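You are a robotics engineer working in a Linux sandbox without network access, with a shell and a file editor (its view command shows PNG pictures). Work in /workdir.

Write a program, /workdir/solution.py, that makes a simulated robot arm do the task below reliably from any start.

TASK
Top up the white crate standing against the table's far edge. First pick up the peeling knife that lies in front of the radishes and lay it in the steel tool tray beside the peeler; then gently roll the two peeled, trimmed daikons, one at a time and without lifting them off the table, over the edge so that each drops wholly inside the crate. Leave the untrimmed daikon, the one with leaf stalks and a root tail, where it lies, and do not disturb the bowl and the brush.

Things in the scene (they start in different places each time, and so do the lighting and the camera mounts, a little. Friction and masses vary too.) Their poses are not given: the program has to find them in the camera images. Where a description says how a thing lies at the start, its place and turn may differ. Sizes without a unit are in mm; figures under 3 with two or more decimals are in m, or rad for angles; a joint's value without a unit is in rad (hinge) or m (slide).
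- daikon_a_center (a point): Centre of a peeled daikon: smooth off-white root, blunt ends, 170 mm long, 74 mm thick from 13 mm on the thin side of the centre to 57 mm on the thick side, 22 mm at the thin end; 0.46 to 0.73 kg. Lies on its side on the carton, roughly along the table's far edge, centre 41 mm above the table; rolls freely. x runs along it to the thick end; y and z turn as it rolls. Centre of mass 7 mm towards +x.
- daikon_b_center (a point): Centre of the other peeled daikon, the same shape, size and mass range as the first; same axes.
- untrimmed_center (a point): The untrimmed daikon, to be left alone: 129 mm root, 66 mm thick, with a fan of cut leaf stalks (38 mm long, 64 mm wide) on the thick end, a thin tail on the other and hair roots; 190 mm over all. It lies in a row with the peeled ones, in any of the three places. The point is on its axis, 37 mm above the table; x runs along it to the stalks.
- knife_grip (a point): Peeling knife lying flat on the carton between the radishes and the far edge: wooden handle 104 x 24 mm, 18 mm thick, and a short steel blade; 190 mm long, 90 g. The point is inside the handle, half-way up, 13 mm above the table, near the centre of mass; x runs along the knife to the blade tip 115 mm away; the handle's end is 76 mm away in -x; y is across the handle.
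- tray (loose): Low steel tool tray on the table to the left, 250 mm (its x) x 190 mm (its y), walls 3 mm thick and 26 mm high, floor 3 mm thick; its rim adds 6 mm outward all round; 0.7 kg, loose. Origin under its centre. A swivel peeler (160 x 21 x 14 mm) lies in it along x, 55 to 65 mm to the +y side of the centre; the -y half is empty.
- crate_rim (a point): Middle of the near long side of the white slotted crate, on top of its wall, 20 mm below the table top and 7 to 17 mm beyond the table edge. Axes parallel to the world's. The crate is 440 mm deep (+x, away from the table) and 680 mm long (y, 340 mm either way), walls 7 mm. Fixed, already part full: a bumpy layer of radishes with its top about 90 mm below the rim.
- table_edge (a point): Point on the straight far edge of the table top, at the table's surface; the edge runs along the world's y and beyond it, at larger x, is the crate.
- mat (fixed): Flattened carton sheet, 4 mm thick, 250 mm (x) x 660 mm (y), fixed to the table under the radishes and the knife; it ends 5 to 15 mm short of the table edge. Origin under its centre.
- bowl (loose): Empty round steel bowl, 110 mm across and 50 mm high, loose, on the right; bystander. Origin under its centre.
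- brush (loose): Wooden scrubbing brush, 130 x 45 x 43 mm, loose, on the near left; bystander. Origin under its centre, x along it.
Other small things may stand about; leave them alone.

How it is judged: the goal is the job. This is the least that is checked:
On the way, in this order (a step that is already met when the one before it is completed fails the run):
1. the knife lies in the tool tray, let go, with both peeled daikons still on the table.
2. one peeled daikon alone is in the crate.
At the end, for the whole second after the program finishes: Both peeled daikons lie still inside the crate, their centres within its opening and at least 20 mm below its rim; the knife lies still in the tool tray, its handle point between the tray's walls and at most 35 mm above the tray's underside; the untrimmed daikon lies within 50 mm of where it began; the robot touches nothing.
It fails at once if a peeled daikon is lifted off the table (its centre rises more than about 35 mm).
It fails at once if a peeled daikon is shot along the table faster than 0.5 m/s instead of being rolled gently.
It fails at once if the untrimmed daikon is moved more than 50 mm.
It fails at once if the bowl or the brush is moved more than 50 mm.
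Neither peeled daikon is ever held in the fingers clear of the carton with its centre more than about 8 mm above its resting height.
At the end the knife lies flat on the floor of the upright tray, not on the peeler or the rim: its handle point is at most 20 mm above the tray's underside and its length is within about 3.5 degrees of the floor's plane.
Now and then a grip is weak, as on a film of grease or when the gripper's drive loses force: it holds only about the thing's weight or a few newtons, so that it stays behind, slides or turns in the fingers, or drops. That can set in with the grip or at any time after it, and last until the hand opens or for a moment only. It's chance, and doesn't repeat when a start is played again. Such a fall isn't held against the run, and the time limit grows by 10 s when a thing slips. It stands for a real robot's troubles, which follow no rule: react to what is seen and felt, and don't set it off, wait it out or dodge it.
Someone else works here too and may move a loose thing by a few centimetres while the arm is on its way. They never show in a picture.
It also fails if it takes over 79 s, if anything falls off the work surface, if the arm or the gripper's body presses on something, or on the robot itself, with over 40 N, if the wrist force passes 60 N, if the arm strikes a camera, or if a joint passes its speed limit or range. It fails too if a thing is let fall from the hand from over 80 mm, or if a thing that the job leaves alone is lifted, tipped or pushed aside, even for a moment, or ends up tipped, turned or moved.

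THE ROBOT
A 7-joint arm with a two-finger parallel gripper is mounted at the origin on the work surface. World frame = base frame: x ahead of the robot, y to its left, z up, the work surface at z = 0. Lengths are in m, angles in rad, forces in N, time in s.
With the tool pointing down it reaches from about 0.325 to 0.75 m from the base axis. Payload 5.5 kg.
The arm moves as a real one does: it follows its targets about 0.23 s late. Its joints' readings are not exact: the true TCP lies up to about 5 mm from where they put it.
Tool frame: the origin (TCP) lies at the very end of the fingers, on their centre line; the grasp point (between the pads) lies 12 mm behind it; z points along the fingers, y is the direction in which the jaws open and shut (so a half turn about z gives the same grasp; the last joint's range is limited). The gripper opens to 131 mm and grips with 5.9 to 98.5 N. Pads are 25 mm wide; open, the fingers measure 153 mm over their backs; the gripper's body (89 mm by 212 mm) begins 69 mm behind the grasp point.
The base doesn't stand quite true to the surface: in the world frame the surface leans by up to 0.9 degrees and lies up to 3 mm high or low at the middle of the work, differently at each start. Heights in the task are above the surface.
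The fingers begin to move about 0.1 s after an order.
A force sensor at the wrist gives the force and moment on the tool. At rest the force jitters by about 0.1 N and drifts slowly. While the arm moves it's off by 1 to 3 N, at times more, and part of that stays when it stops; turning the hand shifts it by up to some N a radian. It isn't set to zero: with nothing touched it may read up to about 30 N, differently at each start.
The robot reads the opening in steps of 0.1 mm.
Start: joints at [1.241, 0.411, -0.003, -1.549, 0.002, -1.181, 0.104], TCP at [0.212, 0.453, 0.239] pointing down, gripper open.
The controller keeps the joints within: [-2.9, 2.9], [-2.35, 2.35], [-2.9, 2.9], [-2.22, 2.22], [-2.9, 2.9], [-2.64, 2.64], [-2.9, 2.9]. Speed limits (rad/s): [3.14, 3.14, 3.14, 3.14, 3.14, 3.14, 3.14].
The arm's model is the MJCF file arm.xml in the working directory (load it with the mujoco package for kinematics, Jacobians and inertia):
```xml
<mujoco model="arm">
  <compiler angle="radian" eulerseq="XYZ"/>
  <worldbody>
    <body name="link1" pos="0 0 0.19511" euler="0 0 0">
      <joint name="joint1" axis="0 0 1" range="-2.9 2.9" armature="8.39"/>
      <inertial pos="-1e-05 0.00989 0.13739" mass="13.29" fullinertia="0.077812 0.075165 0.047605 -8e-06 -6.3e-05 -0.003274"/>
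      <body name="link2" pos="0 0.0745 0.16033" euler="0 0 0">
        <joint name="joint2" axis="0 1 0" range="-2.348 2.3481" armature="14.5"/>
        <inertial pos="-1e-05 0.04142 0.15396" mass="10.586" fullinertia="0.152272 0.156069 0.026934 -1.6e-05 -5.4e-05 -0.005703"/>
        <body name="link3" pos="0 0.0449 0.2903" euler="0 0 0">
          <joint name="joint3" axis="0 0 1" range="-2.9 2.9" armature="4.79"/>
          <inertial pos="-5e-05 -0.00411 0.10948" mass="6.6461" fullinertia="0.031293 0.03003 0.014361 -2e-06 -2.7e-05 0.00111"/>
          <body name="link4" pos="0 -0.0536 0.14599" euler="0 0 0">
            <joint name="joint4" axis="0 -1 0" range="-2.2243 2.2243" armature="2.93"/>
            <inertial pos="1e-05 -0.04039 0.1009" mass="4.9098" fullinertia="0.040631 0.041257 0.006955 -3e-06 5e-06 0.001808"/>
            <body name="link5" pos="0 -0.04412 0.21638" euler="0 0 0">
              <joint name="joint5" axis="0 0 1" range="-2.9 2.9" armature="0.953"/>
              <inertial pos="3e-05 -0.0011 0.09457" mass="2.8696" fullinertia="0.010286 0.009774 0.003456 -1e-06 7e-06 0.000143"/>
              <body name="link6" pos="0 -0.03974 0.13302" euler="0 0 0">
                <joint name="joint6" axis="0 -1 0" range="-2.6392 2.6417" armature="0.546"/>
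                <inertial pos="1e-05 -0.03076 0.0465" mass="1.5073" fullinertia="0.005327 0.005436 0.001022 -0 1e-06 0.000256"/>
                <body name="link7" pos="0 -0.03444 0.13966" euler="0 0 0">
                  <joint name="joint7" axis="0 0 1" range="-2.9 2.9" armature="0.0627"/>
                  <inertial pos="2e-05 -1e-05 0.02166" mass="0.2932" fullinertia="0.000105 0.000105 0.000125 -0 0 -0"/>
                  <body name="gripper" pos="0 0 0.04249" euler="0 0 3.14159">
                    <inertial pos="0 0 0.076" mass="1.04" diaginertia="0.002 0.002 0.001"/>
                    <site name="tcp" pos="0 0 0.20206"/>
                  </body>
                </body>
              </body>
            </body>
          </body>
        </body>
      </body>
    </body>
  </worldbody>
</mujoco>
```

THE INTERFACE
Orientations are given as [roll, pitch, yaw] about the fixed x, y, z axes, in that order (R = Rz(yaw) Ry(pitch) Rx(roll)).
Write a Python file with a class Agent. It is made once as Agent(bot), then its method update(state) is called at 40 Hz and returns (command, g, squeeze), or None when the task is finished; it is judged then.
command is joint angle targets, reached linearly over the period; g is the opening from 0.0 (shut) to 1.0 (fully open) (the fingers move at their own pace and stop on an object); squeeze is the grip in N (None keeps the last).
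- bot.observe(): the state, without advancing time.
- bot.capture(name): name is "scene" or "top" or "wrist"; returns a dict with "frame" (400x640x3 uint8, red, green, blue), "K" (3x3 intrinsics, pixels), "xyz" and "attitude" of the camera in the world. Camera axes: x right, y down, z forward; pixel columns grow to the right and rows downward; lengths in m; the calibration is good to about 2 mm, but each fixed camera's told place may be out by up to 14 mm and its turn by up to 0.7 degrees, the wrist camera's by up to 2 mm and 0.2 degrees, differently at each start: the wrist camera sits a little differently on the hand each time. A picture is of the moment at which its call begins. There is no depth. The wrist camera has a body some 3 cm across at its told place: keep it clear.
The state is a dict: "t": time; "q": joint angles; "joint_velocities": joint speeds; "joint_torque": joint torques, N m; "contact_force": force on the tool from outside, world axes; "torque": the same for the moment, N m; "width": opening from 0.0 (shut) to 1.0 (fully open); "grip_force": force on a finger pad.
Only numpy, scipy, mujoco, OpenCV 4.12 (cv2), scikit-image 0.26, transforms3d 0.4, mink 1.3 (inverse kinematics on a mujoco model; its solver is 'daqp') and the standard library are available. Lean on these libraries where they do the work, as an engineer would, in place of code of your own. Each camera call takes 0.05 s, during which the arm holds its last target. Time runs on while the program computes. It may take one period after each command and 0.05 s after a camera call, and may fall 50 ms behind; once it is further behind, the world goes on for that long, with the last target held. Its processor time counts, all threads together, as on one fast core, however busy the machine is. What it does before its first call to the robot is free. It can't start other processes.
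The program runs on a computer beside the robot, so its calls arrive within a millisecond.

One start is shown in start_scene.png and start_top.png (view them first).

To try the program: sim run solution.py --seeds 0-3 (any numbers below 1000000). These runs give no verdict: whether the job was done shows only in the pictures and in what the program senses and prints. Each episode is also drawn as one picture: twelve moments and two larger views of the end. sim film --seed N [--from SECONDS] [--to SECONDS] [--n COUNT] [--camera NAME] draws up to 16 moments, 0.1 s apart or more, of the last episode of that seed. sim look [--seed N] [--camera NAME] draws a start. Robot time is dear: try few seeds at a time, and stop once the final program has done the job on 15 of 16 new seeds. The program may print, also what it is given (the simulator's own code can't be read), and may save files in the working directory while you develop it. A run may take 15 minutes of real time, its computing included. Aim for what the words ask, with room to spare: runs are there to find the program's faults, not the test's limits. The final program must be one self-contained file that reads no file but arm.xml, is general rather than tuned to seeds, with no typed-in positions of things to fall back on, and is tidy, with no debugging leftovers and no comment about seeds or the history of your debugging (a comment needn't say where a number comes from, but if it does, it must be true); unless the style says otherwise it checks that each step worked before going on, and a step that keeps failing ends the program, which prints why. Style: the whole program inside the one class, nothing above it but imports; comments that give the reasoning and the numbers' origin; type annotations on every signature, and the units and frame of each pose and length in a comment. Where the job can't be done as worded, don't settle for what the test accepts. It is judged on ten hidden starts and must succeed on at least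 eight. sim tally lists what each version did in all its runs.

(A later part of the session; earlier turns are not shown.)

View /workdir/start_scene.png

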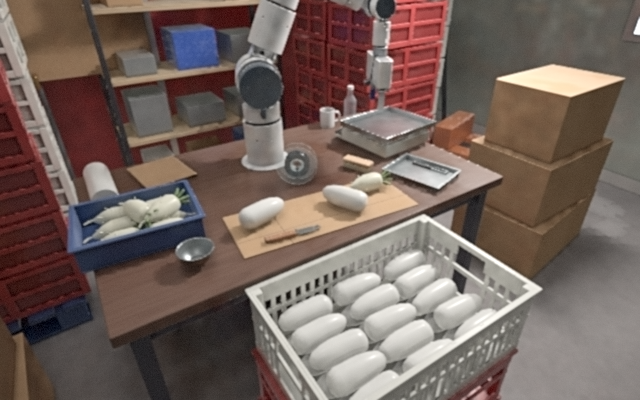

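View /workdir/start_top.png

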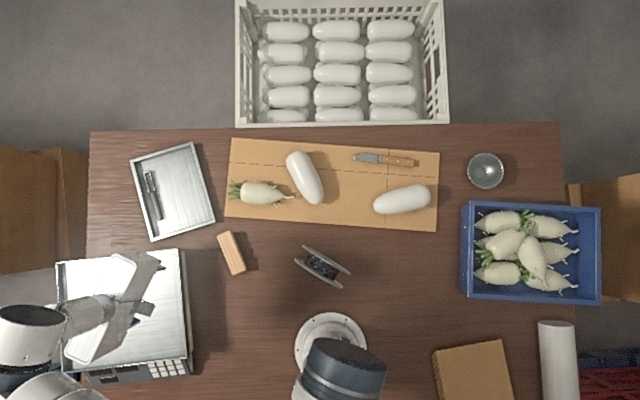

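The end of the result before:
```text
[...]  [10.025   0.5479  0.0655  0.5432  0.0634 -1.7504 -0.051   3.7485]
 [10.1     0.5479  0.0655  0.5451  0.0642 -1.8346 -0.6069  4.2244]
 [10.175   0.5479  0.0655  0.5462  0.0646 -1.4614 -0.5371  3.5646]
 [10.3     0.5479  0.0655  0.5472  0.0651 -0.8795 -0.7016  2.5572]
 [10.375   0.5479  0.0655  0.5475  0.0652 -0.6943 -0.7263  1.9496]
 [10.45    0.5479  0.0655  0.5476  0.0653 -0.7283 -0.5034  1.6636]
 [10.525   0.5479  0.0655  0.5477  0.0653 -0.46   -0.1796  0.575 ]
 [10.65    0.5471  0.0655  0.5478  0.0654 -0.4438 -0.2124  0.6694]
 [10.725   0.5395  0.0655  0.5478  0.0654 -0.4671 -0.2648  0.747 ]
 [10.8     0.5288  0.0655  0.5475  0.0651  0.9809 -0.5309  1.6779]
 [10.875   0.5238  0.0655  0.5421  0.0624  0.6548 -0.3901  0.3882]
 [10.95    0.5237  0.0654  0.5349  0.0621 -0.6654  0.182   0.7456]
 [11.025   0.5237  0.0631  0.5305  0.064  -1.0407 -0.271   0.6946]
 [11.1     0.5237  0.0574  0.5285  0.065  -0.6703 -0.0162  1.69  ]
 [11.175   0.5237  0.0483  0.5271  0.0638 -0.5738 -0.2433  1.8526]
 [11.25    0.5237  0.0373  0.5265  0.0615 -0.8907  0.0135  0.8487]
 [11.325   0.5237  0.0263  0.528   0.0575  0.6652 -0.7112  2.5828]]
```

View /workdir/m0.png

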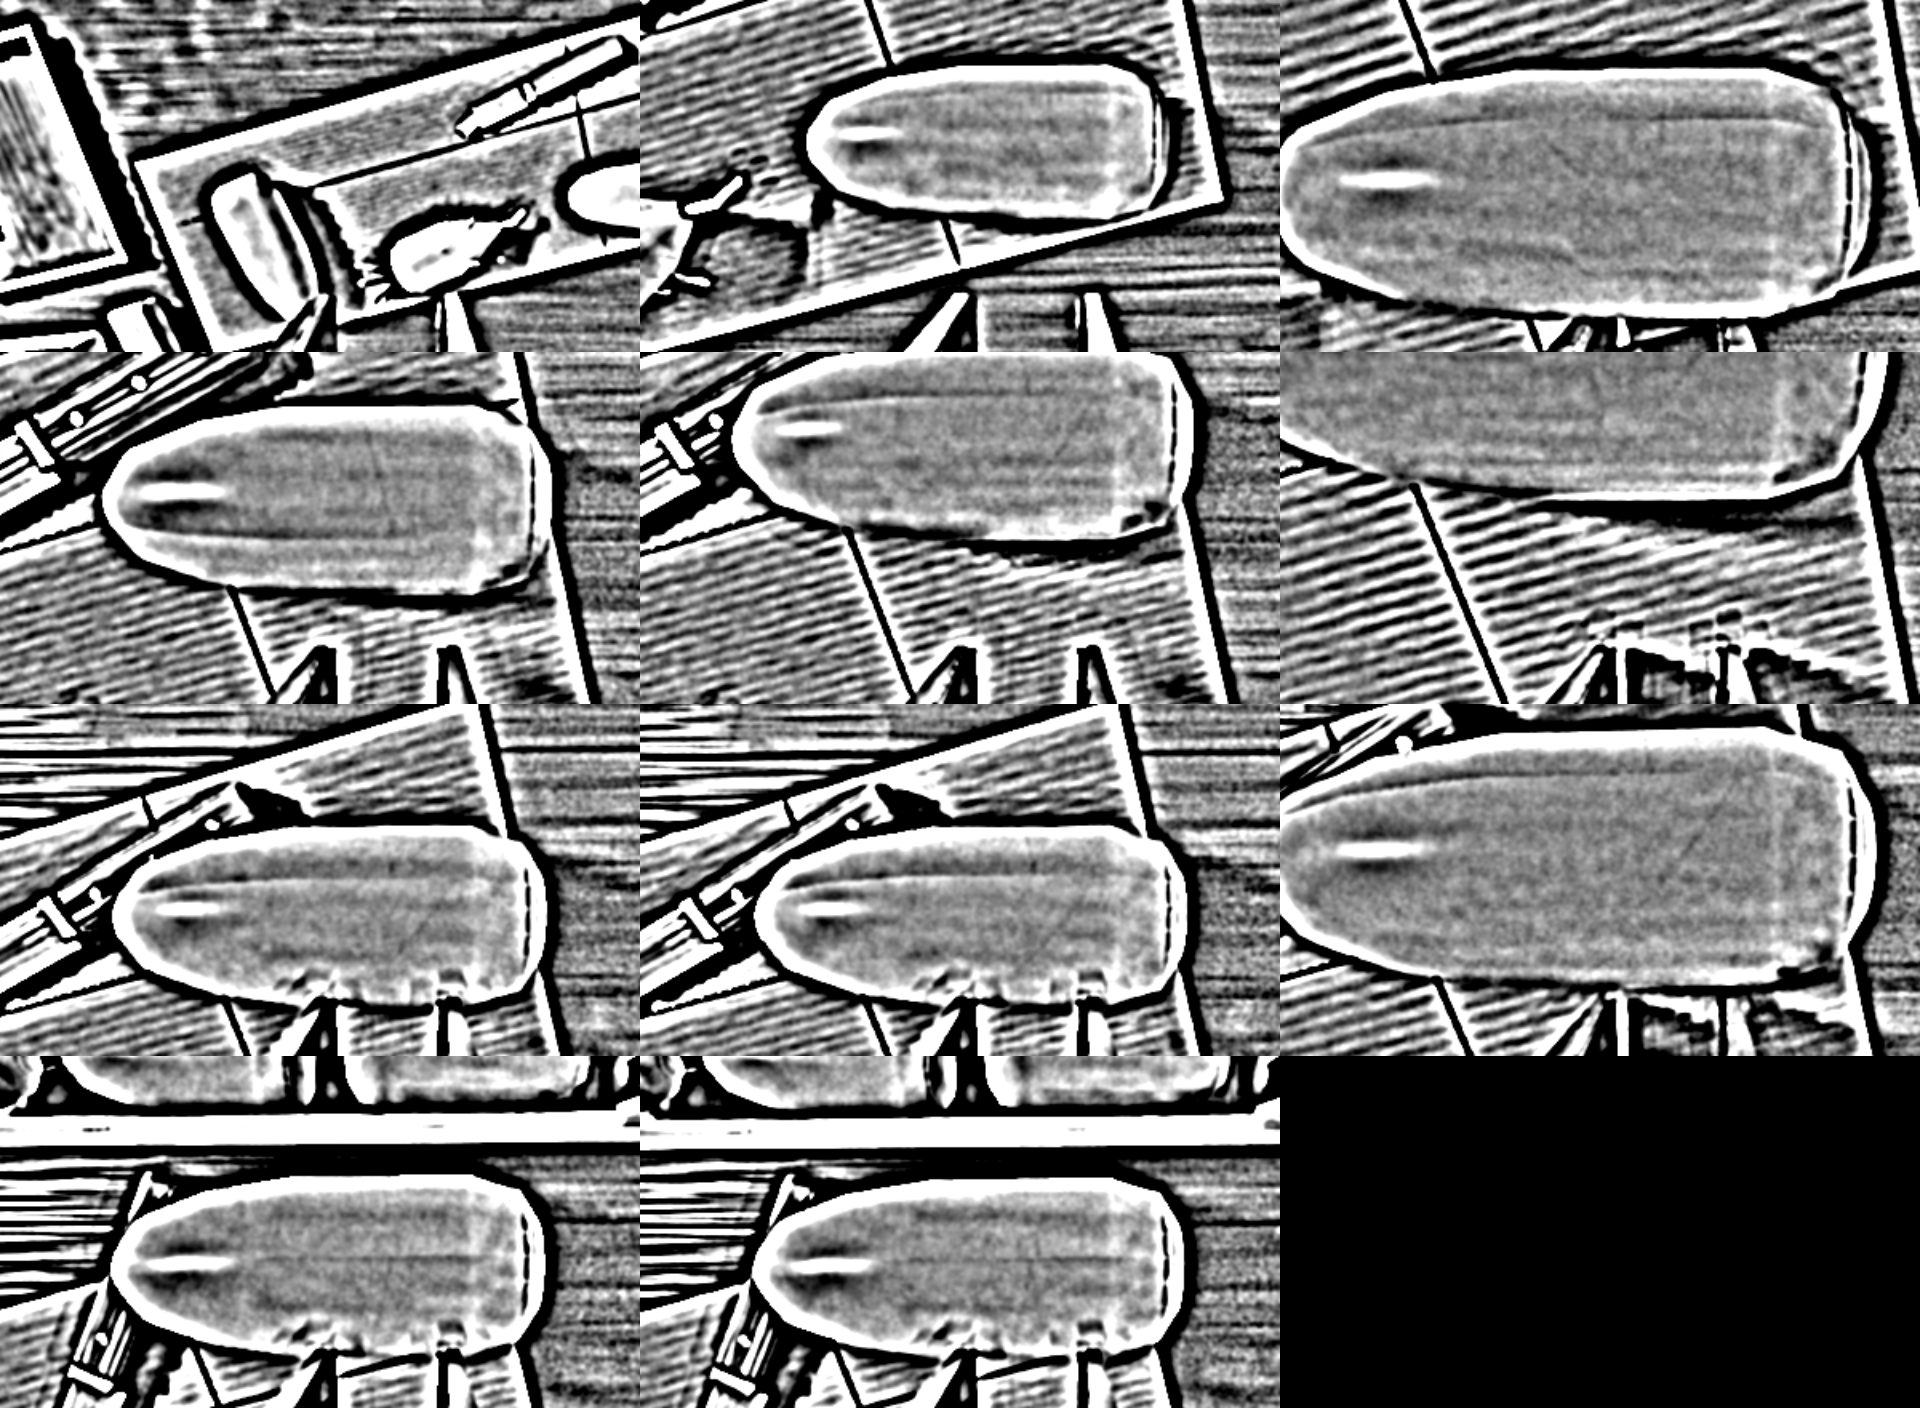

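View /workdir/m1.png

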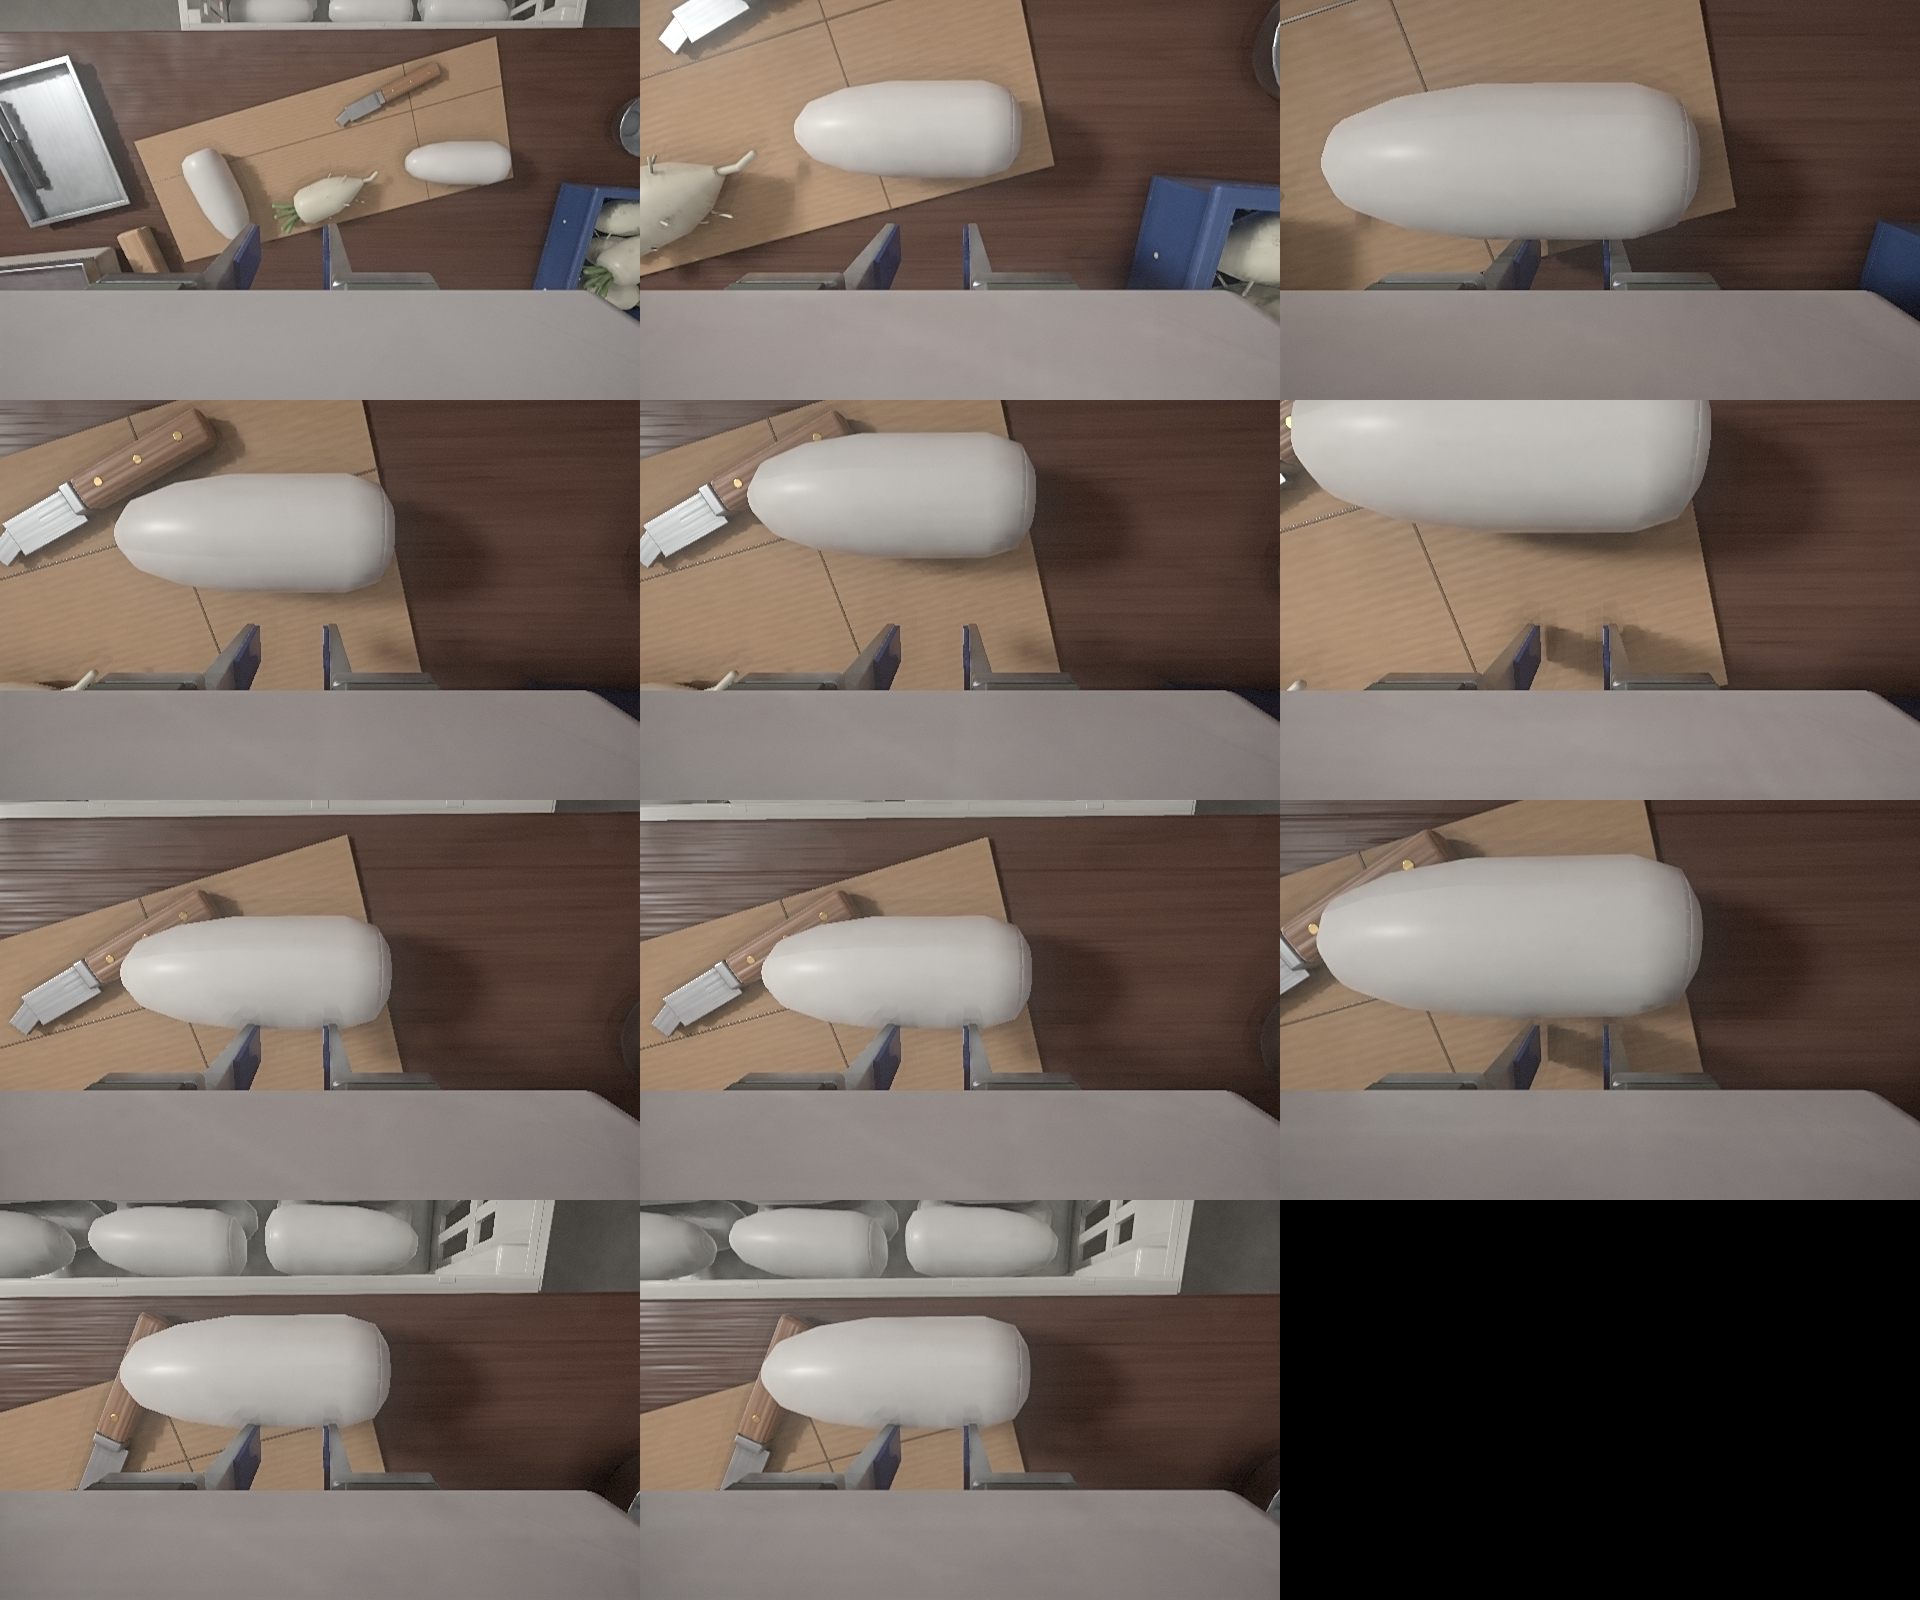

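```bash
cd /workdir; mv dev/d_*.pkl dev/old/; cat > dev/meas.py <<'E'
import cv2,numpy as np,glob,pickle
from scipy.spatial.transform import Rotation as Ro
np.set_printoptions(precision=3,suppress=True,linewidth=200)
F=sorted(glob.glob('dev/old/d_*.pkl'))
def ortho(c,z,x0,y0,w,h,res):
    R=Ro.from_euler('xyz',c['attitude']).as_matrix()
    A=np.array([[0,-res,x0],[-res,0,y0],[0,0,z]])-np.outer(c['xyz'],[0,0,1])
    return cv2.warpPerspective(c['frame'],c['K']@R.T@A,(w,h),flags=cv2.INTER_CUBIC|cv2.WARP_INVERSE_MAP)[...,::-1]
for f in F[:3]+F[4:]:
  for p in pickle.load(open(f,'rb'))[0][:8]:
    if p['name']!='wrist':continue
    im=cv2.GaussianBlur(p['frame'].astype(np.float32),(0,0),.8);l=np.log(im+12);c=np.dstack([l[...,0]-l[...,1],l[...,1]-l[...,2]])
    body=np.median(c[310:350,200:440].reshape(-1,2),0);c=c[:220];g=im[:220,:,1]
    mat=(c[...,1]>.2)&(c[...,0]>.1)&(g>90);wh=(abs(c[...,1]-.05)<.05)&(c[...,0]<.1)&(g>130);tb=(c[...,0]>.1)&(g<90)
    print(f[-8:],'body',body,'mat',np.median(c[mat],0),np.median(g[mat]),'white',np.median(c[wh],0),np.median(g[wh]),'table',np.median(c[tb],0),np.median(g[tb]))
P=pickle.load(open(F[4],'rb'))[0]
a=ortho(P[3],.038,.63,-.09,900,600,.00025)
b=ortho(P[3],.016,.66,.04,900,600,.00025)
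P2=pickle.load(open(F[0],'rb'))[0]
c=ortho(P2[6],.016,.66,0,900,600,.00025)
d=ortho(P2[3],.037,.52,.36,900,600,.0003)
cv2.imwrite('m0.png',np.vstack([np.hstack([a,b]),np.hstack([c,d])]))
E
python dev/meas.py
```

View /workdir/m0.png

```text
8981.pkl body [-0.006  0.006] mat [0.144 0.219] 123.83433 white [-0.018  0.003] 161.58897 table [0.249 0.144] 63.496635
8981.pkl body [-0.003  0.024] mat [0.142 0.216] 119.08046 white [-0.005  0.021] 177.1117 table [0.243 0.139] 64.82605
8981.pkl body [-0.009  0.019] mat [0.142 0.215] 117.64787 white [-0.006  0.029] 165.09068 table [0.237 0.14 ] 68.196655
8981.pkl body [0.001 0.032] mat [0.141 0.212] 125.172066 white [-0.006  0.029] 166.90756 table [0.237 0.137] 68.54655
8981.pkl body [-0.003  0.006] mat [0.142 0.217] 106.58264 white [-0.007  0.019] 156.38985 table [0.245 0.144] 56.580658
7225.pkl body [0.022 0.014] mat [0.181 0.204] 124.92513 white [0.017 0.032] 156.34805 table [0.243 0.119] 64.922134
7225.pkl body [0.04  0.016] mat [0.182 0.203] 119.95073 white [0.022 0.032] 165.80002 table [0.211 0.11 ] 68.772705
7225.pkl body [0.038 0.017] mat [0.183 0.205] 124.54446 white [0.015 0.039] 154.7442 table [0.217 0.105] 74.020615
7225.pkl body [0.047 0.019] mat [0.183 0.203] 124.945816 white [0.016 0.038] 156.16106 table [0.266 0.135] 58.02436
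7225.pkl body [0.022 0.015] mat [0.183 0.206] 108.256714 white [0.015 0.029] 149.27444 table [0.22  0.126] 58.82119
9324.pkl body [0.008 0.022] mat [0.178 0.203] 127.524826 white [0.013 0.043] 168.7066 table [0.22  0.106] 70.87929
9324.pkl body [0.004 0.037] mat [0.178 0.203] 127.922775 white [0.008 0.038] 186.74402 table [0.215 0.106] 63.604126
9324.pkl body [0.009 0.042] mat [0.183 0.207] 92.34415 white [0.012 0.036] 135.80782 table [0.187 0.137] 56.182365
9324.pkl body [0.004 0.038] mat [0.177 0.203] 128.58432 white [0.006 0.041] 173.91614 table [0.213 0.106] 68.91589
9324.pkl body [0.01  0.022] mat [0.182 0.206] 102.76435 white [0.006 0.034] 153.67578 table [0.223 0.114] 51.754257
7467.pkl body [0.034 0.015] mat [0.181 0.202] 126.34438 white [0.017 0.032] 171.1369 table [0.232 0.119] 63.18688
7467.pkl body [0.049 0.02 ] mat [0.183 0.202] 130.03421 white [0.024 0.028] 189.26157 table [0.269 0.132] 61.976357
7467.pkl body [0.061 0.026] mat [0.185 0.204] 114.47003 white [0.019 0.027] 174.99475 table [0.275 0.137] 52.318462
7467.pkl body [0.051 0.02 ] mat [0.183 0.203] 120.33933 white [0.021 0.027] 177.41008 table [0.275 0.137] 55.555992
7467.pkl body [0.049 0.019] mat [0.182 0.202] 124.95407 white [0.021 0.027] 178.04025 table [0.276 0.137] 55.164
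7467.pkl body [0.049 0.02 ] mat [0.184 0.202] 126.1254 white [0.015 0.026] 184.03674 table [0.277 0.139] 57.591927
7467.pkl body [0.053 0.022] mat [0.18  0.202] 124.975815 white [0.018 0.027] 175.48343 table [0.272 0.133] 58.768234
7467.pkl body [0.053 0.022] mat [0.175 0.21 ] 125.69202 white [0.018 0.027] 174.92181 table [0.272 0.133] 58.84253
```

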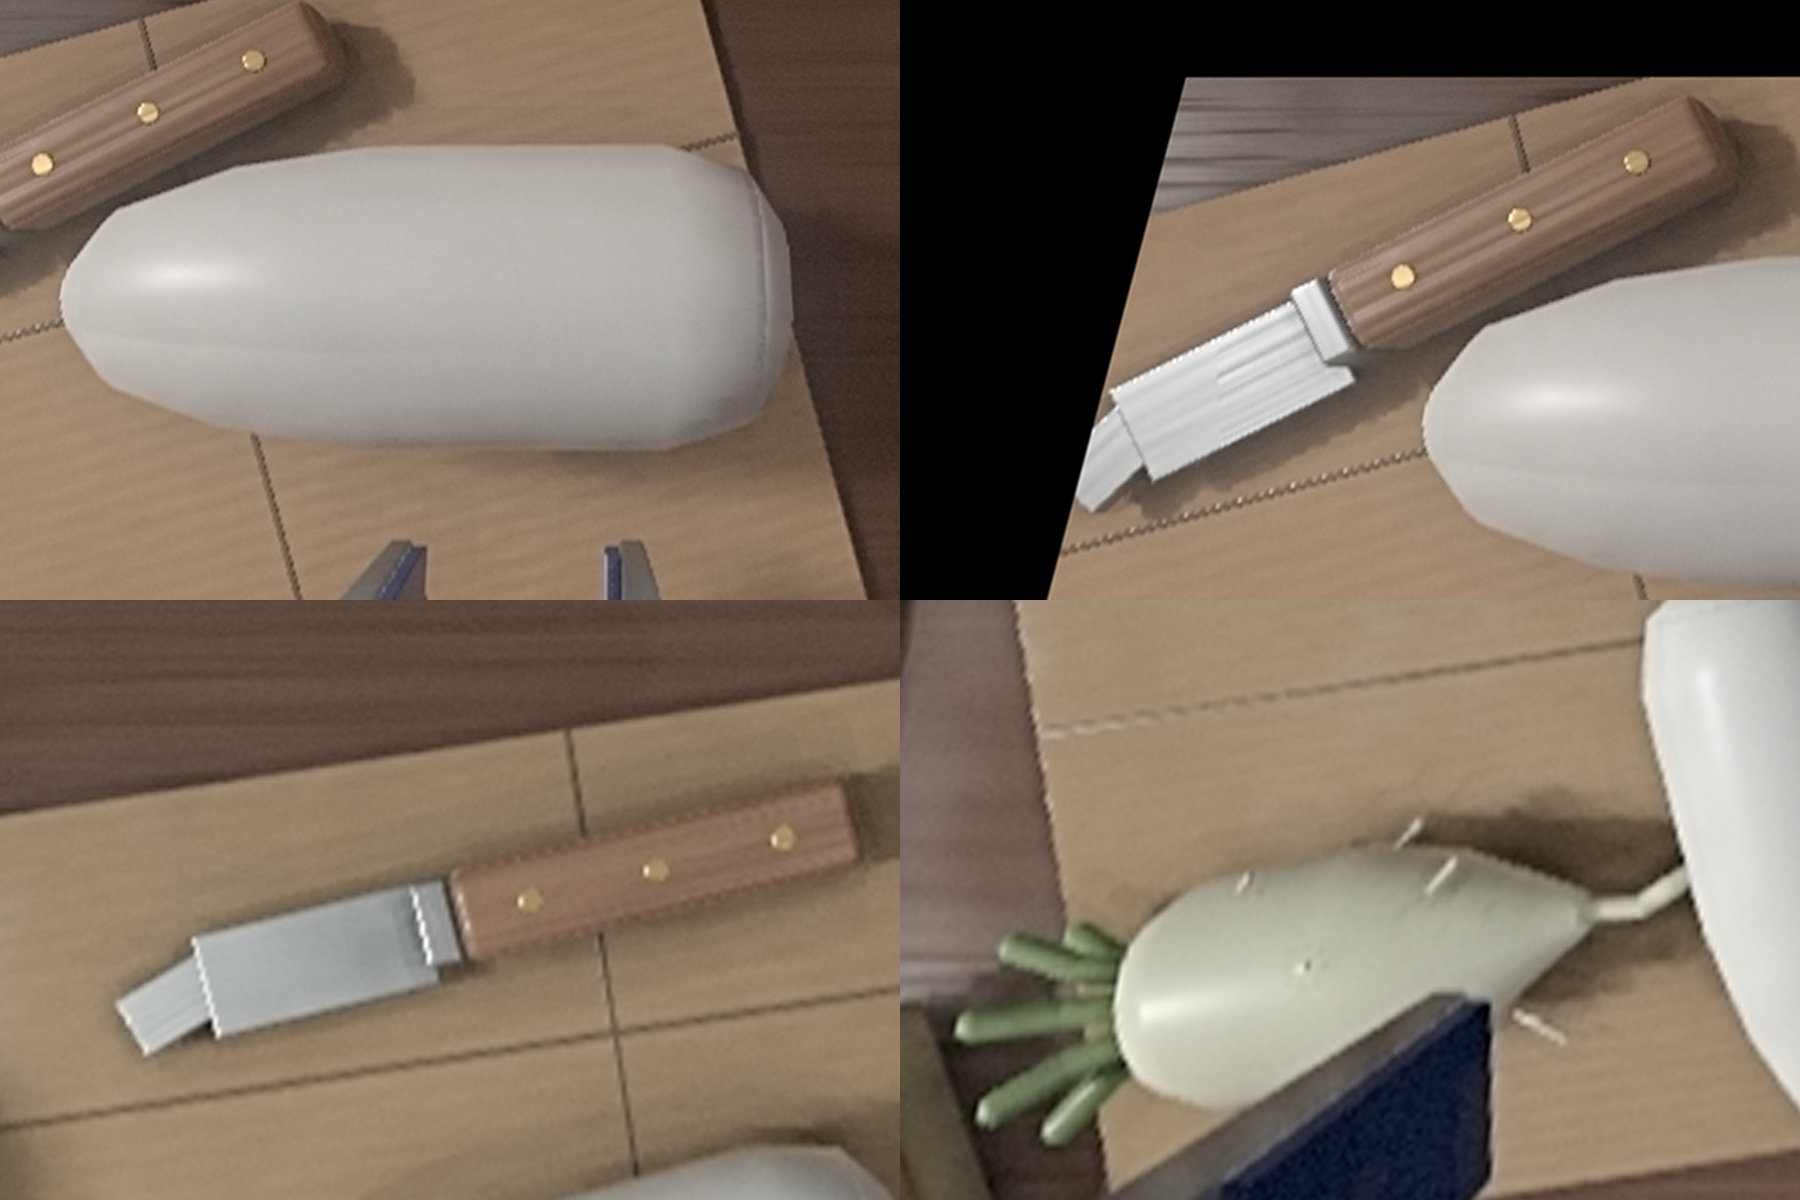

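```bash
cd /workdir; cat > solution.py <<'E'
from __future__ import annotations

from collections.abc import Callable, Generator
from dataclasses import dataclass
from typing import Any

import cv2
import mink
import mujoco
import numpy as np
from scipy import ndimage
from scipy.optimize import least_squares
from scipy.spatial.transform import Rotation
from skimage.graph import MCP_Geometric


class Agent:
    """Lays the knife in the tray, then rolls the two peeled daikons into the crate.

    Things are found by fitting their known shapes to wrist pictures, and are looked at
    again from close by before they are touched. A daikon can only roll square to its
    axis, so one that points the wrong way is first turned, and shifted as little as need
    be, while it rests on the carton; it is then rolled by a stroke of the fingers.

    Lengths are in m, angles in rad, forces in N and times in s throughout.
      pose:   (x, y, yaw) of a thing lying on the table, world frame.
      hand:   (x, y, z, yaw) of the TCP, world frame, fingers down; yaw is the heading of
              the tool's x axis, which points to the wrist camera's side.
      height: distance above the table top, which itself leans a little in the world frame.
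      discs:  rows of (x, y, radius) in a thing's own frame, covering its footprint.

    The job is written as generators that yield once per control period.
    """

    class Failure(Exception):
        """A step cannot be done; the message says why."""

    @dataclass
    class View:
        """A wrist picture, sorted by colour."""

        projection: np.ndarray  # 3 x 4, world point (m) to pixel
        seen: np.ndarray  # pixels that show the table rather than the hand or the crate
        masks: dict[str, np.ndarray]  # pixels of each colour class
        brightness: np.ndarray

    @dataclass
    class Part:
        """A convex piece of a thing, all of one colour class."""

        colour: str
        points: np.ndarray  # n x 3 (m): x, y in the thing's frame, and height

    PERIOD = 0.025
    MAX_OPENING = 0.131
    JOINT_SPEED = 2.7  # rad/s, under the 3.14 limit

    # Heights and sizes (m) from the task's description.
    CARTON_TOP = 0.004
    TRAY_FLOOR = 0.003
    RADIUS = 0.037
    AXIS_HEIGHT = 0.041
    HALF_LENGTH = 0.085
    HANDLE_WIDTH = 0.024
    CRATE_HALF_LENGTH = 0.340
    HALF_PAD = 0.0125
    FINGER_THICKNESS = 0.011

    # Profiles as (place along the axis, radius) in m: the described sizes, with the
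    # stations between them read off close wrist pictures.
    PEELED_PROFILE = ((-0.085, 0.011), (-0.076, 0.022), (-0.049, 0.0325), (-0.013, 0.037),
                      (0.057, 0.037), (0.077, 0.030), (0.085, 0.012))
    ROOT_PROFILE = ((-0.0645, 0.005), (-0.040, 0.019), (-0.015, 0.029), (0.005, 0.033),
                    (0.045, 0.033), (0.058, 0.027), (0.0645, 0.016))
    STALK_PROFILE = ((0.066, 0.016), (0.100, 0.031))
    # The untrimmed daikon seen from above, with its stalks, hair roots and a tail bent
    # either way, as (place along the axis, half width) in m.
    UNTRIMMED_ENVELOPE = ((-0.093, 0.011), (-0.068, 0.009), (-0.050, 0.026), (-0.020, 0.035),
                          (0.050, 0.034), (0.066, 0.025), (0.103, 0.034))

    # From this hand pose the wrist camera's 90 degree view spans the table's whole far
    # side, including the crate's near rim.
    SURVEY = (0.47, 0.06, 0.42, 0.0)
    HOVER = 0.11  # fingertip height that passes 30 mm over a daikon

    # Overhead map: rows run along world x, columns along world y (m).
    MAP_ORIGIN = (0.20, -0.66)
    MAP_SHAPE = (300, 720)
    CELL = 0.002

    # Planning lattice. One turn step moves a daikon's end about as far as one shift step.
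    SHIFT_STEP = 0.006
    TURN_STEP = np.radians(5.0)

    KNIFE_SQUEEZE = 40.0
    DAIKON_SQUEEZE = 25.0  # gives the pads a few times the torque that turning it takes

    # The stroke, in the daikon's frame (m): both fingers meet the cylindrical part, one on
    # each side of the centre of mass.
    STROKE_ALONG = 0.015
    STROKE_OPENING = 0.040
    STROKE_GAP = 0.009  # left between fingers and daikon on the way down
    STROKE_SPEED = 0.10  # m/s; stepping off the carton raises this to about 0.25 m/s

    def __init__(self, bot: Any) -> None:
        self.bot = bot
        self.model = mujoco.MjModel.from_xml_path("arm.xml")
        self.data = mujoco.MjData(self.model)
        self.ik = mink.Configuration(self.model)
        self.ik_limits = [mink.ConfigurationLimit(self.model)]
        self.tcp_task = mink.FrameTask("tcp", "site", position_cost=1.0, orientation_cost=0.5)
        # The spare degree of freedom is used to keep the elbow upright.
        self.elbow_task = mink.PostureTask(self.model, cost=[0, 0, 0.02, 0, 0, 0, 0])
        self.elbow_task.set_target(np.zeros(7))

        blade = np.vstack([self._box(0.028, 0.095, -0.011, 0.014, 0.012, 0.014),
                           self._box(0.095, 0.115, 0.001, 0.014, 0.012, 0.014)])
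        self.shapes = {
            "carton": [self.Part("carton", self._box(-0.125, 0.125, -0.33, 0.33, 0.003, 0.004))],
            "tray": [self.Part("steel", np.vstack([
                self._box(-0.131, 0.131, -0.101, 0.101, 0.024, 0.026),
                self._box(-0.125, 0.125, -0.095, 0.095, 0.0, 0.003)]))],
            "knife": [self.Part("handle", self._box(-0.076, 0.028, -0.011, 0.011, 0.006, 0.021)),
                      self.Part("steel", blade)],
            "untrimmed": [self.Part("pale", self._lathe(self.ROOT_PROFILE, 0.037)),
                          self.Part("green", self._lathe(self.STALK_PROFILE, 0.037))],
            "first daikon": [self.Part("pale", self._lathe(self.PEELED_PROFILE, self.AXIS_HEIGHT))],
        }
        self.shapes["second daikon"] = self.shapes["first daikon"]
        self.knife_discs = np.array([(x, 0.0, 0.013) for x in np.linspace(-0.065, 0.104, 15)])
        self.daikon_discs = np.array(
            [(-0.066, 0, 0.022), (-0.047, 0, 0.032), (0.068, 0.018, 0.015), (0.068, -0.018, 0.015),
             (0.063, 0, 0.022)] + [(x, 0, self.RADIUS) for x in np.linspace(-0.022, 0.048, 5)])

        # What is known of the scene; all of it comes from the cameras and from touch.
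        self.poses: dict[str, np.ndarray] = {}
        self.plane = np.zeros(3)  # table top: world z at x = 0.5 m, y = 0; dz/dx; dz/dy
        self.touch_offset = 0.0  # felt minus seen world z of the table top (m)
        self.carton_chroma: np.ndarray | None = None
        self.edge_x: float | None = None  # world x of the table's far edge (m)
        self.crate_y: float | None = None  # world y of the crate's middle (m)
        self.landings: list[float] = []  # world y at which daikons went over the edge (m)
        self.clutter = np.zeros(self.MAP_SHAPE, bool)  # things that have no model
        self.tall = np.zeros(self.MAP_SHAPE, bool)  # those the gripper's body could hit

        self.state = bot.observe()
        self.command = np.array(self.state["q"])
        self.ik.update(self.command)
        self.hand = self._measured_hand()  # the commanded hand pose
        self.opening = self.MAX_OPENING
        self.squeeze = self.KNIFE_SQUEEZE
        self.job = self._job()

    def update(self, state: dict[str, Any]) -> tuple[np.ndarray, float, float] | None:
        self.state = state
        try:
            next(self.job)
        except StopIteration:
            return None
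        return self.command, self.opening / self.MAX_OPENING, self.squeeze

    # ------------------------------------------------------------------ the job

    def _job(self) -> Generator[None, None, None]:
        try:
            yield from self._survey()
            yield from self._stow_knife()
            for _ in range(2):
                name = min(self._daikons(), key=self._difficulty)
                yield from self._deliver(name)
            yield from self._final_check()
            self._say("done")
        except self.Failure as reason:
            self._say(f"giving up: {reason}")
            yield from self._rise()
            yield from self._settle()

    def _say(self, text: str) -> None:
        print(f"{self.state['t']:5.1f} s  {text}")

    def _daikons(self) -> list[str]:
        """Names of the peeled daikons that are on the table."""
        return [name for name in self.poses if name.endswith("daikon")]

    def _survey(self) -> Generator[None, None, None]:
        """Finds everything afresh from high above the table."""
        self.opening = 0.0  # shut fingers hide the least
        yield from self._rise()
        wanted = ["tray", "untrimmed"] + (self._daikons() if self.poses else ["first daikon", "second daikon"])
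        # Further tries are from a little aside, which shifts glare and what the hand hides.
        for aside in (0.0, -0.05, 0.05):
            yield from self._move(np.add(self.SURVEY, (0.0, aside, 0.0, 0.0)))
            yield from self._settle()
            missing = self._find_all(wanted)
            if not missing:
                return
        raise self.Failure(f"cannot find the {' or the '.join(missing)}")

    def _stow_knife(self) -> Generator[None, None, None]:
        """Picks the knife up, from wherever it lies, until it is seen flat in the tray."""
        for _ in range(5):
            if "knife" not in self.poses:
                yield from self._survey()
                if "knife" not in self.poses:
                    raise self.Failure("cannot find the knife")
            if not self._knife_in_tray() and (yield from self._pick_knife()):
                yield from self._place_knife()
            if self._knife_in_tray():
                self._say("the knife lies in the tray")
                return
        raise self.Failure("the knife is not in the tray after five tries")

    def _pick_knife(self) -> Generator[None, None, bool]:
        """Grips the handle and lifts it; tells whether the knife came along."""
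        grip = yield from self._hover("knife", self._knife_grip)
        if grip is None:
            self._say("the knife is not where it was")
            del self.poses["knife"]
            return False
        # Feeling for the surface lets the pads reach as far down the 18 mm handle as they can.
        on_carton = self._inside("carton", grip[:2], 0.125, 0.33) or self._inside("tray", grip[:2], 0.125, 0.095)
        expected = self._z(grip[:2], self.CARTON_TOP if on_carton else 0.0)
        felt = yield from self._touch_down(grip, expected)
        if felt is None or felt > expected + 0.008:
            self._say("the fingers did not find the surface beside the knife")
            yield from self._rise()
            return False
        self.touch_offset += felt - expected
        yield from self._move_z(felt + 0.003)
        yield from self._close(self.KNIFE_SQUEEZE)
        if self._holds_knife():
            yield from self._draw_knife_clear()
            yield from self._rise()
            yield from self._settle()
        else:
            self.opening = self._width() + 0.015
            yield from self._wait(0.3)
            yield from self._rise()
            self._say("the fingers missed the handle")
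            return False
        if not self._holds_knife():
            self._say("the knife slipped out while being lifted")
        return self._holds_knife()

    def _holds_knife(self) -> bool:
        # The handle measures 24 mm across, or 18 mm if it has turned on its side.
        return 0.015 < self._width() < 0.031

    def _draw_knife_clear(self) -> Generator[None, None, None]:
        """Slides the gripped knife out from under any radish that lifting it would catch."""
        pose = self.poses["knife"]
        room = self._room(only=["untrimmed"] + self._daikons())
        if self._clearance(room, pose, self.knife_discs) > 0.004:
            return
        self._say("drawing the knife out from beside a radish")
        along = self._to_local(pose, self.hand[:2])[0]
        discs = np.vstack([self.knife_discs, self._finger_discs(along, self.HANDLE_WIDTH)])
        lattice = self._lattice(pose, turns=0)
        shortfall = np.maximum(0.012 - self._clearance(room, lattice, self.knife_discs), 0.0)
        path, _ = self._route(lattice, self._clearance(room, lattice, discs), 50.0 * shortfall)
        yield from self._move_z(self.hand[2] + 0.003)
        yield from self._follow(self._carrying(path), 0.06)

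    def _place_knife(self) -> Generator[None, None, None]:
        """Carries the knife to the tray, lays it down and looks where it has ended up."""
        # The knife's pose in a frame at the TCP that has the hand's yaw. The pads have
        # centred and aligned it, so only the place of the grip along it is left to know.
        offset = self._to_local(self.poses["knife"], self.grip_xy)[0]
        turn = np.pi * np.round(self._wrap(self.poses["knife"][2] - self.hand[3]) / np.pi)
        held = np.array([-offset * np.cos(turn), 0.0, turn])

        def hand_over_tray() -> tuple[np.ndarray, float]:
            # Midway between the -y wall and the peeler would be -25 mm; -35 mm favours the
            # wall, which cannot be disturbed as easily. The knife's middle lies 19.5 mm
            # from its grip point.
            tray = self.poses["tray"]
            middle = held[0] + 0.0195 * np.cos(held[2])
            return np.array([*self._to_world(tray, (-middle, -0.035)), tray[2]]), 0.0

        self.in_hand = held
        place = yield from self._hover("tray", hand_over_tray, abort=lambda: not self._holds_knife())
        held, self.in_hand = self.in_hand, None
        if not self._holds_knife():
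            self._say("the knife slipped out on the way")
            del self.poses["knife"]
            return
        if place is None:
            raise self.Failure("the tray is not where it was")
        expected = self._z(place[:2], self.TRAY_FLOOR + 0.003)
        felt = yield from self._touch_down(place, expected, abort=lambda: not self._holds_knife())
        if felt is not None:
            yield from self._move_z(felt + 0.001)
        self.opening = self.HANDLE_WIDTH + 0.022
        yield from self._wait(0.4)
        self.poses["knife"] = np.array([*self._to_world(place, held[:2]), place[2] + held[2]])
        yield from self._rise(0.17)  # high enough to see the whole knife
        yield from self._settle()
        if not self._look("knife"):
            del self.poses["knife"]

    def _knife_in_tray(self) -> bool:
        """Whether the whole knife is inside the walls and off the peeler, hence lying flat."""
        if "knife" not in self.poses:
            return False
        corners = self._to_world(self.poses["knife"], self._box(-0.076, 0.115, -0.012, 0.012, 0, 0)[:, :2])
        x, y = self._to_local(self.poses["tray"], corners).T
        # The walls stand at 122 and 92 mm; the peeler comes no nearer than y = 44 mm.
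        return bool(np.abs(x).max() < 0.122 and y.min() > -0.092 and y.max() < 0.044)

    def _deliver(self, name: str) -> Generator[None, None, None]:
        """Turns and strokes one daikon, as often as it takes, until it has left the table."""
        turns = strokes = 0
        for _ in range(12):
            rollable = self._can_roll(name)
            choose = self._stroke_start if rollable else self._daikon_grip
            target = yield from self._hover(name, lambda: choose(name))
            if target is None:
                self._say(f"the {name} is not where it was")
                yield from self._survey()
            elif rollable != self._can_roll(name):
                continue  # the close look has changed the verdict
            elif not rollable:
                turns += 1
                if turns > 4:
                    raise self.Failure(f"the {name} is still not in line with the crate after four turns")
                yield from self._turn(name, target)
            else:
                strokes += 1
                yield from self._stroke(name, target)
                if (yield from self._watch(name)):
                    self._say(f"the {name} rolled over the edge after {turns} turn(s), {strokes} stroke(s)")
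                    return
        raise self.Failure(f"the {name} is still on the table after {strokes} strokes")

    def _turn(self, name: str, grip: np.ndarray) -> Generator[None, None, None]:
        """Grips a daikon and steers it, resting on the carton, to the head of a clear lane."""
        pose = self.poses[name]
        path, _ = self._plan_turn(name, grip, self.opening)
        if path is None:
            raise self.Failure(f"there is no clear way to the crate for the {name}")
        gap = self.opening
        # The pads' middle, 12 mm above the fingertips, goes to the height of the axis.
        if (yield from self._lower(grip, self._z(grip[:2], self.AXIS_HEIGHT - 0.012))):
            yield from self._close(self.DAIKON_SQUEEZE)
            if abs(self._width() - 2 * self.RADIUS) < 0.008:
                self.grip_xy = grip[:2]
                held = np.array([*self._to_local(grip, pose[:2]), pose[2] - grip[2]])
                yield from self._follow(self._carrying(path), 0.08, self._slip_watch(name, held))
                yield from self._settle()
                now = self._measured_hand()[[0, 1, 3]]
                self.poses[name] = np.array([*self._to_world(now, held[:2]), now[2] + held[2]])
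            else:
                self._say(f"the fingers missed the {name}")
            self.opening = gap
            yield from self._wait(0.35)
        yield from self._rise()

    def _slip_watch(self, name: str, held: np.ndarray) -> Callable[[], bool]:
        """A test for a gripped daikon slipping or snagging; held is its pose from the TCP."""
        width, force, next_look = self._width(), self._force(), self.state["t"] + 0.7

        def slipped() -> bool:
            nonlocal next_look
            # Turning in the fingers prises them apart; sliding along them only shows in a picture.
            trouble = abs(self._width() - width) > 0.004 or np.linalg.norm(self._force() - force) > 25.0
            if not trouble and self.state["t"] > next_look:
                next_look = self.state["t"] + 0.7
                now = self._measured_hand()[[0, 1, 3]]
                expected = np.array([*self._to_world(now, held[:2]), now[2] + held[2]])
                seen, _ = self._fit(self._capture(), name, expected)
                trouble = np.linalg.norm(seen[:2] - expected[:2]) > 0.010
            if trouble:
                self._say(f"the {name} slipped or snagged in the fingers")
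            return bool(trouble)

        return slipped

    def _stroke(self, name: str, start: np.ndarray) -> Generator[None, None, None]:
        """Rolls a daikon by following the path that a point on its skin takes in rolling.

        A level push makes it skid, because the fingers' friction holds back its rising
        rear side. So the fingers rise as fast as they advance until their tips reach the
        height of the axis, and the tips then follow a cycloid up the daikon's back.
        """
        tip_height = self.CARTON_TOP + 0.007
        if not (yield from self._lower(start, self._z(start[:2], tip_height))):
            yield from self._rise()
            return
        straight = self.AXIS_HEIGHT - tip_height
        rolled = np.linspace(0.0, straight + 0.75 * self.RADIUS, 40)  # the daikon's own travel
        angle = np.maximum(rolled - straight, 0.0) / self.RADIUS
        ahead = np.r_[0.0, self.STROKE_GAP + rolled + self.RADIUS * (1.0 - np.cos(angle))]
        up = np.r_[0.0, np.minimum(rolled, straight) + self.RADIUS * np.sin(angle)]
        xy = self._to_world(start, np.c_[ahead, np.zeros_like(ahead)])
        path = np.c_[xy, self._z(xy, tip_height + up), np.full(len(xy), self.hand[3])]
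        # The gap is crossed at half speed, so that the fingers meet the daikon softly.
        times = np.r_[0.0, 2.0 * self.STROKE_GAP + rolled] / self.STROKE_SPEED
        force = self._force()
        yield from self._play(path, times, lambda: bool(np.linalg.norm(self._force() - force) > 15.0))

    def _watch(self, name: str) -> Generator[None, None, bool]:
        """Watches a rolling daikon until it stops (False) or has gone over the edge (True)."""
        start = self.poses[name]
        direction = self._roll_direction(start)
        end = start[:2] + direction * (self.edge_x - start[0]) / direction[0]
        middle = (start[:2] + end) / 2.0
        # From this height the camera has the whole lane in view.
        yield from self._rise()
        yield from self._move(np.array([*(middle - 0.04 * direction), self._z(middle, 0.19), self.hand[3]]))
        landing, misses = end[1], 0
        for _ in range(20):
            yield from self._wait(0.2)
            before = self.poses[name]
            reach = ((end[0] - start[0]) / 2.0 + 0.02, abs(end[1] - start[1]) / 2.0 + 0.05)
            pose = self._locate(self._capture(), name, np.array([*middle, before[2]]), reach, 0.7)
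            misses = misses + 1 if pose is None else 0
            if misses == 2:
                del self.poses[name]
                self.landings.append(landing)
                return True
            if pose is not None:
                self.poses[name], landing = pose, float(self._landing(pose))
                if np.linalg.norm(pose[:2] - before[:2]) < 0.002:
                    break
        return False

    def _final_check(self) -> Generator[None, None, None]:
        """Backs away, lets the crate come to rest and checks the table once more."""
        yield from self._survey()
        yield from self._wait(2.0)
        if not self._knife_in_tray():
            raise self.Failure("the knife is no longer seen in the tray")

    # ------------------------------------------------------------------ planning

    def _knife_grip(self) -> tuple[np.ndarray, float]:
        """Hand (x, y, yaw) and opening for the knife: near its centre of mass, room allowing."""
        pose = self.poses["knife"]
        along, opening = self._best_grip("knife", np.arange(-0.050, 0.016, 0.005), -0.005, self.HANDLE_WIDTH)
        xy = self._to_world(pose, (along, 0.0))
        # With the camera on the handle's side, the handle stays in view while it is carried.
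        return np.array([*xy, self._reachable_yaw(xy, pose[2], prefer=self._wrap(pose[2] + np.pi))]), opening

    def _daikon_grip(self, name: str) -> tuple[np.ndarray, float]:
        """Hand (x, y, yaw) and opening for turning a daikon by its cylindrical part."""
        pose = self.poses[name]
        along, opening = self._best_grip(name, np.arange(-0.015, 0.051, 0.005), 0.015, 2 * self.RADIUS)
        xy = self._to_world(pose, (along, 0.0))
        # Of the two yaws, the one within a quarter turn of +x leaves the last joint room to
        # turn either way and is the nearer to the stroke's yaw.
        return np.array([*xy, self._reachable_yaw(xy, pose[2], prefer=0.0)]), opening

    def _best_grip(self, name: str, places: np.ndarray, ideal: float, size: float) -> tuple[float, float]:
        """Place along a thing, and opening, that leave most room on both sides of each finger."""
        room, options = self._room(without=name), []
        for along in places:
            for gap in (0.005, 0.008, 0.011, 0.014):
                outside = float(self._clearance(room, self.poses[name], self._finger_discs(along, size + 2 * gap)))
                merit = min(outside, gap) + 0.1 * min(outside, 0.02) - 0.05 * abs(along - ideal)
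                options.append((merit, outside, float(along), size + 2 * gap))
        _, outside, along, opening = max(options)
        # The outlines are generous by a few millimetres, so a slight overlap still passes.
        if outside < -0.004:
            raise self.Failure(f"there is no room for the fingers beside the {name}")
        return along, opening

    def _stroke_start(self, name: str) -> tuple[np.ndarray, float]:
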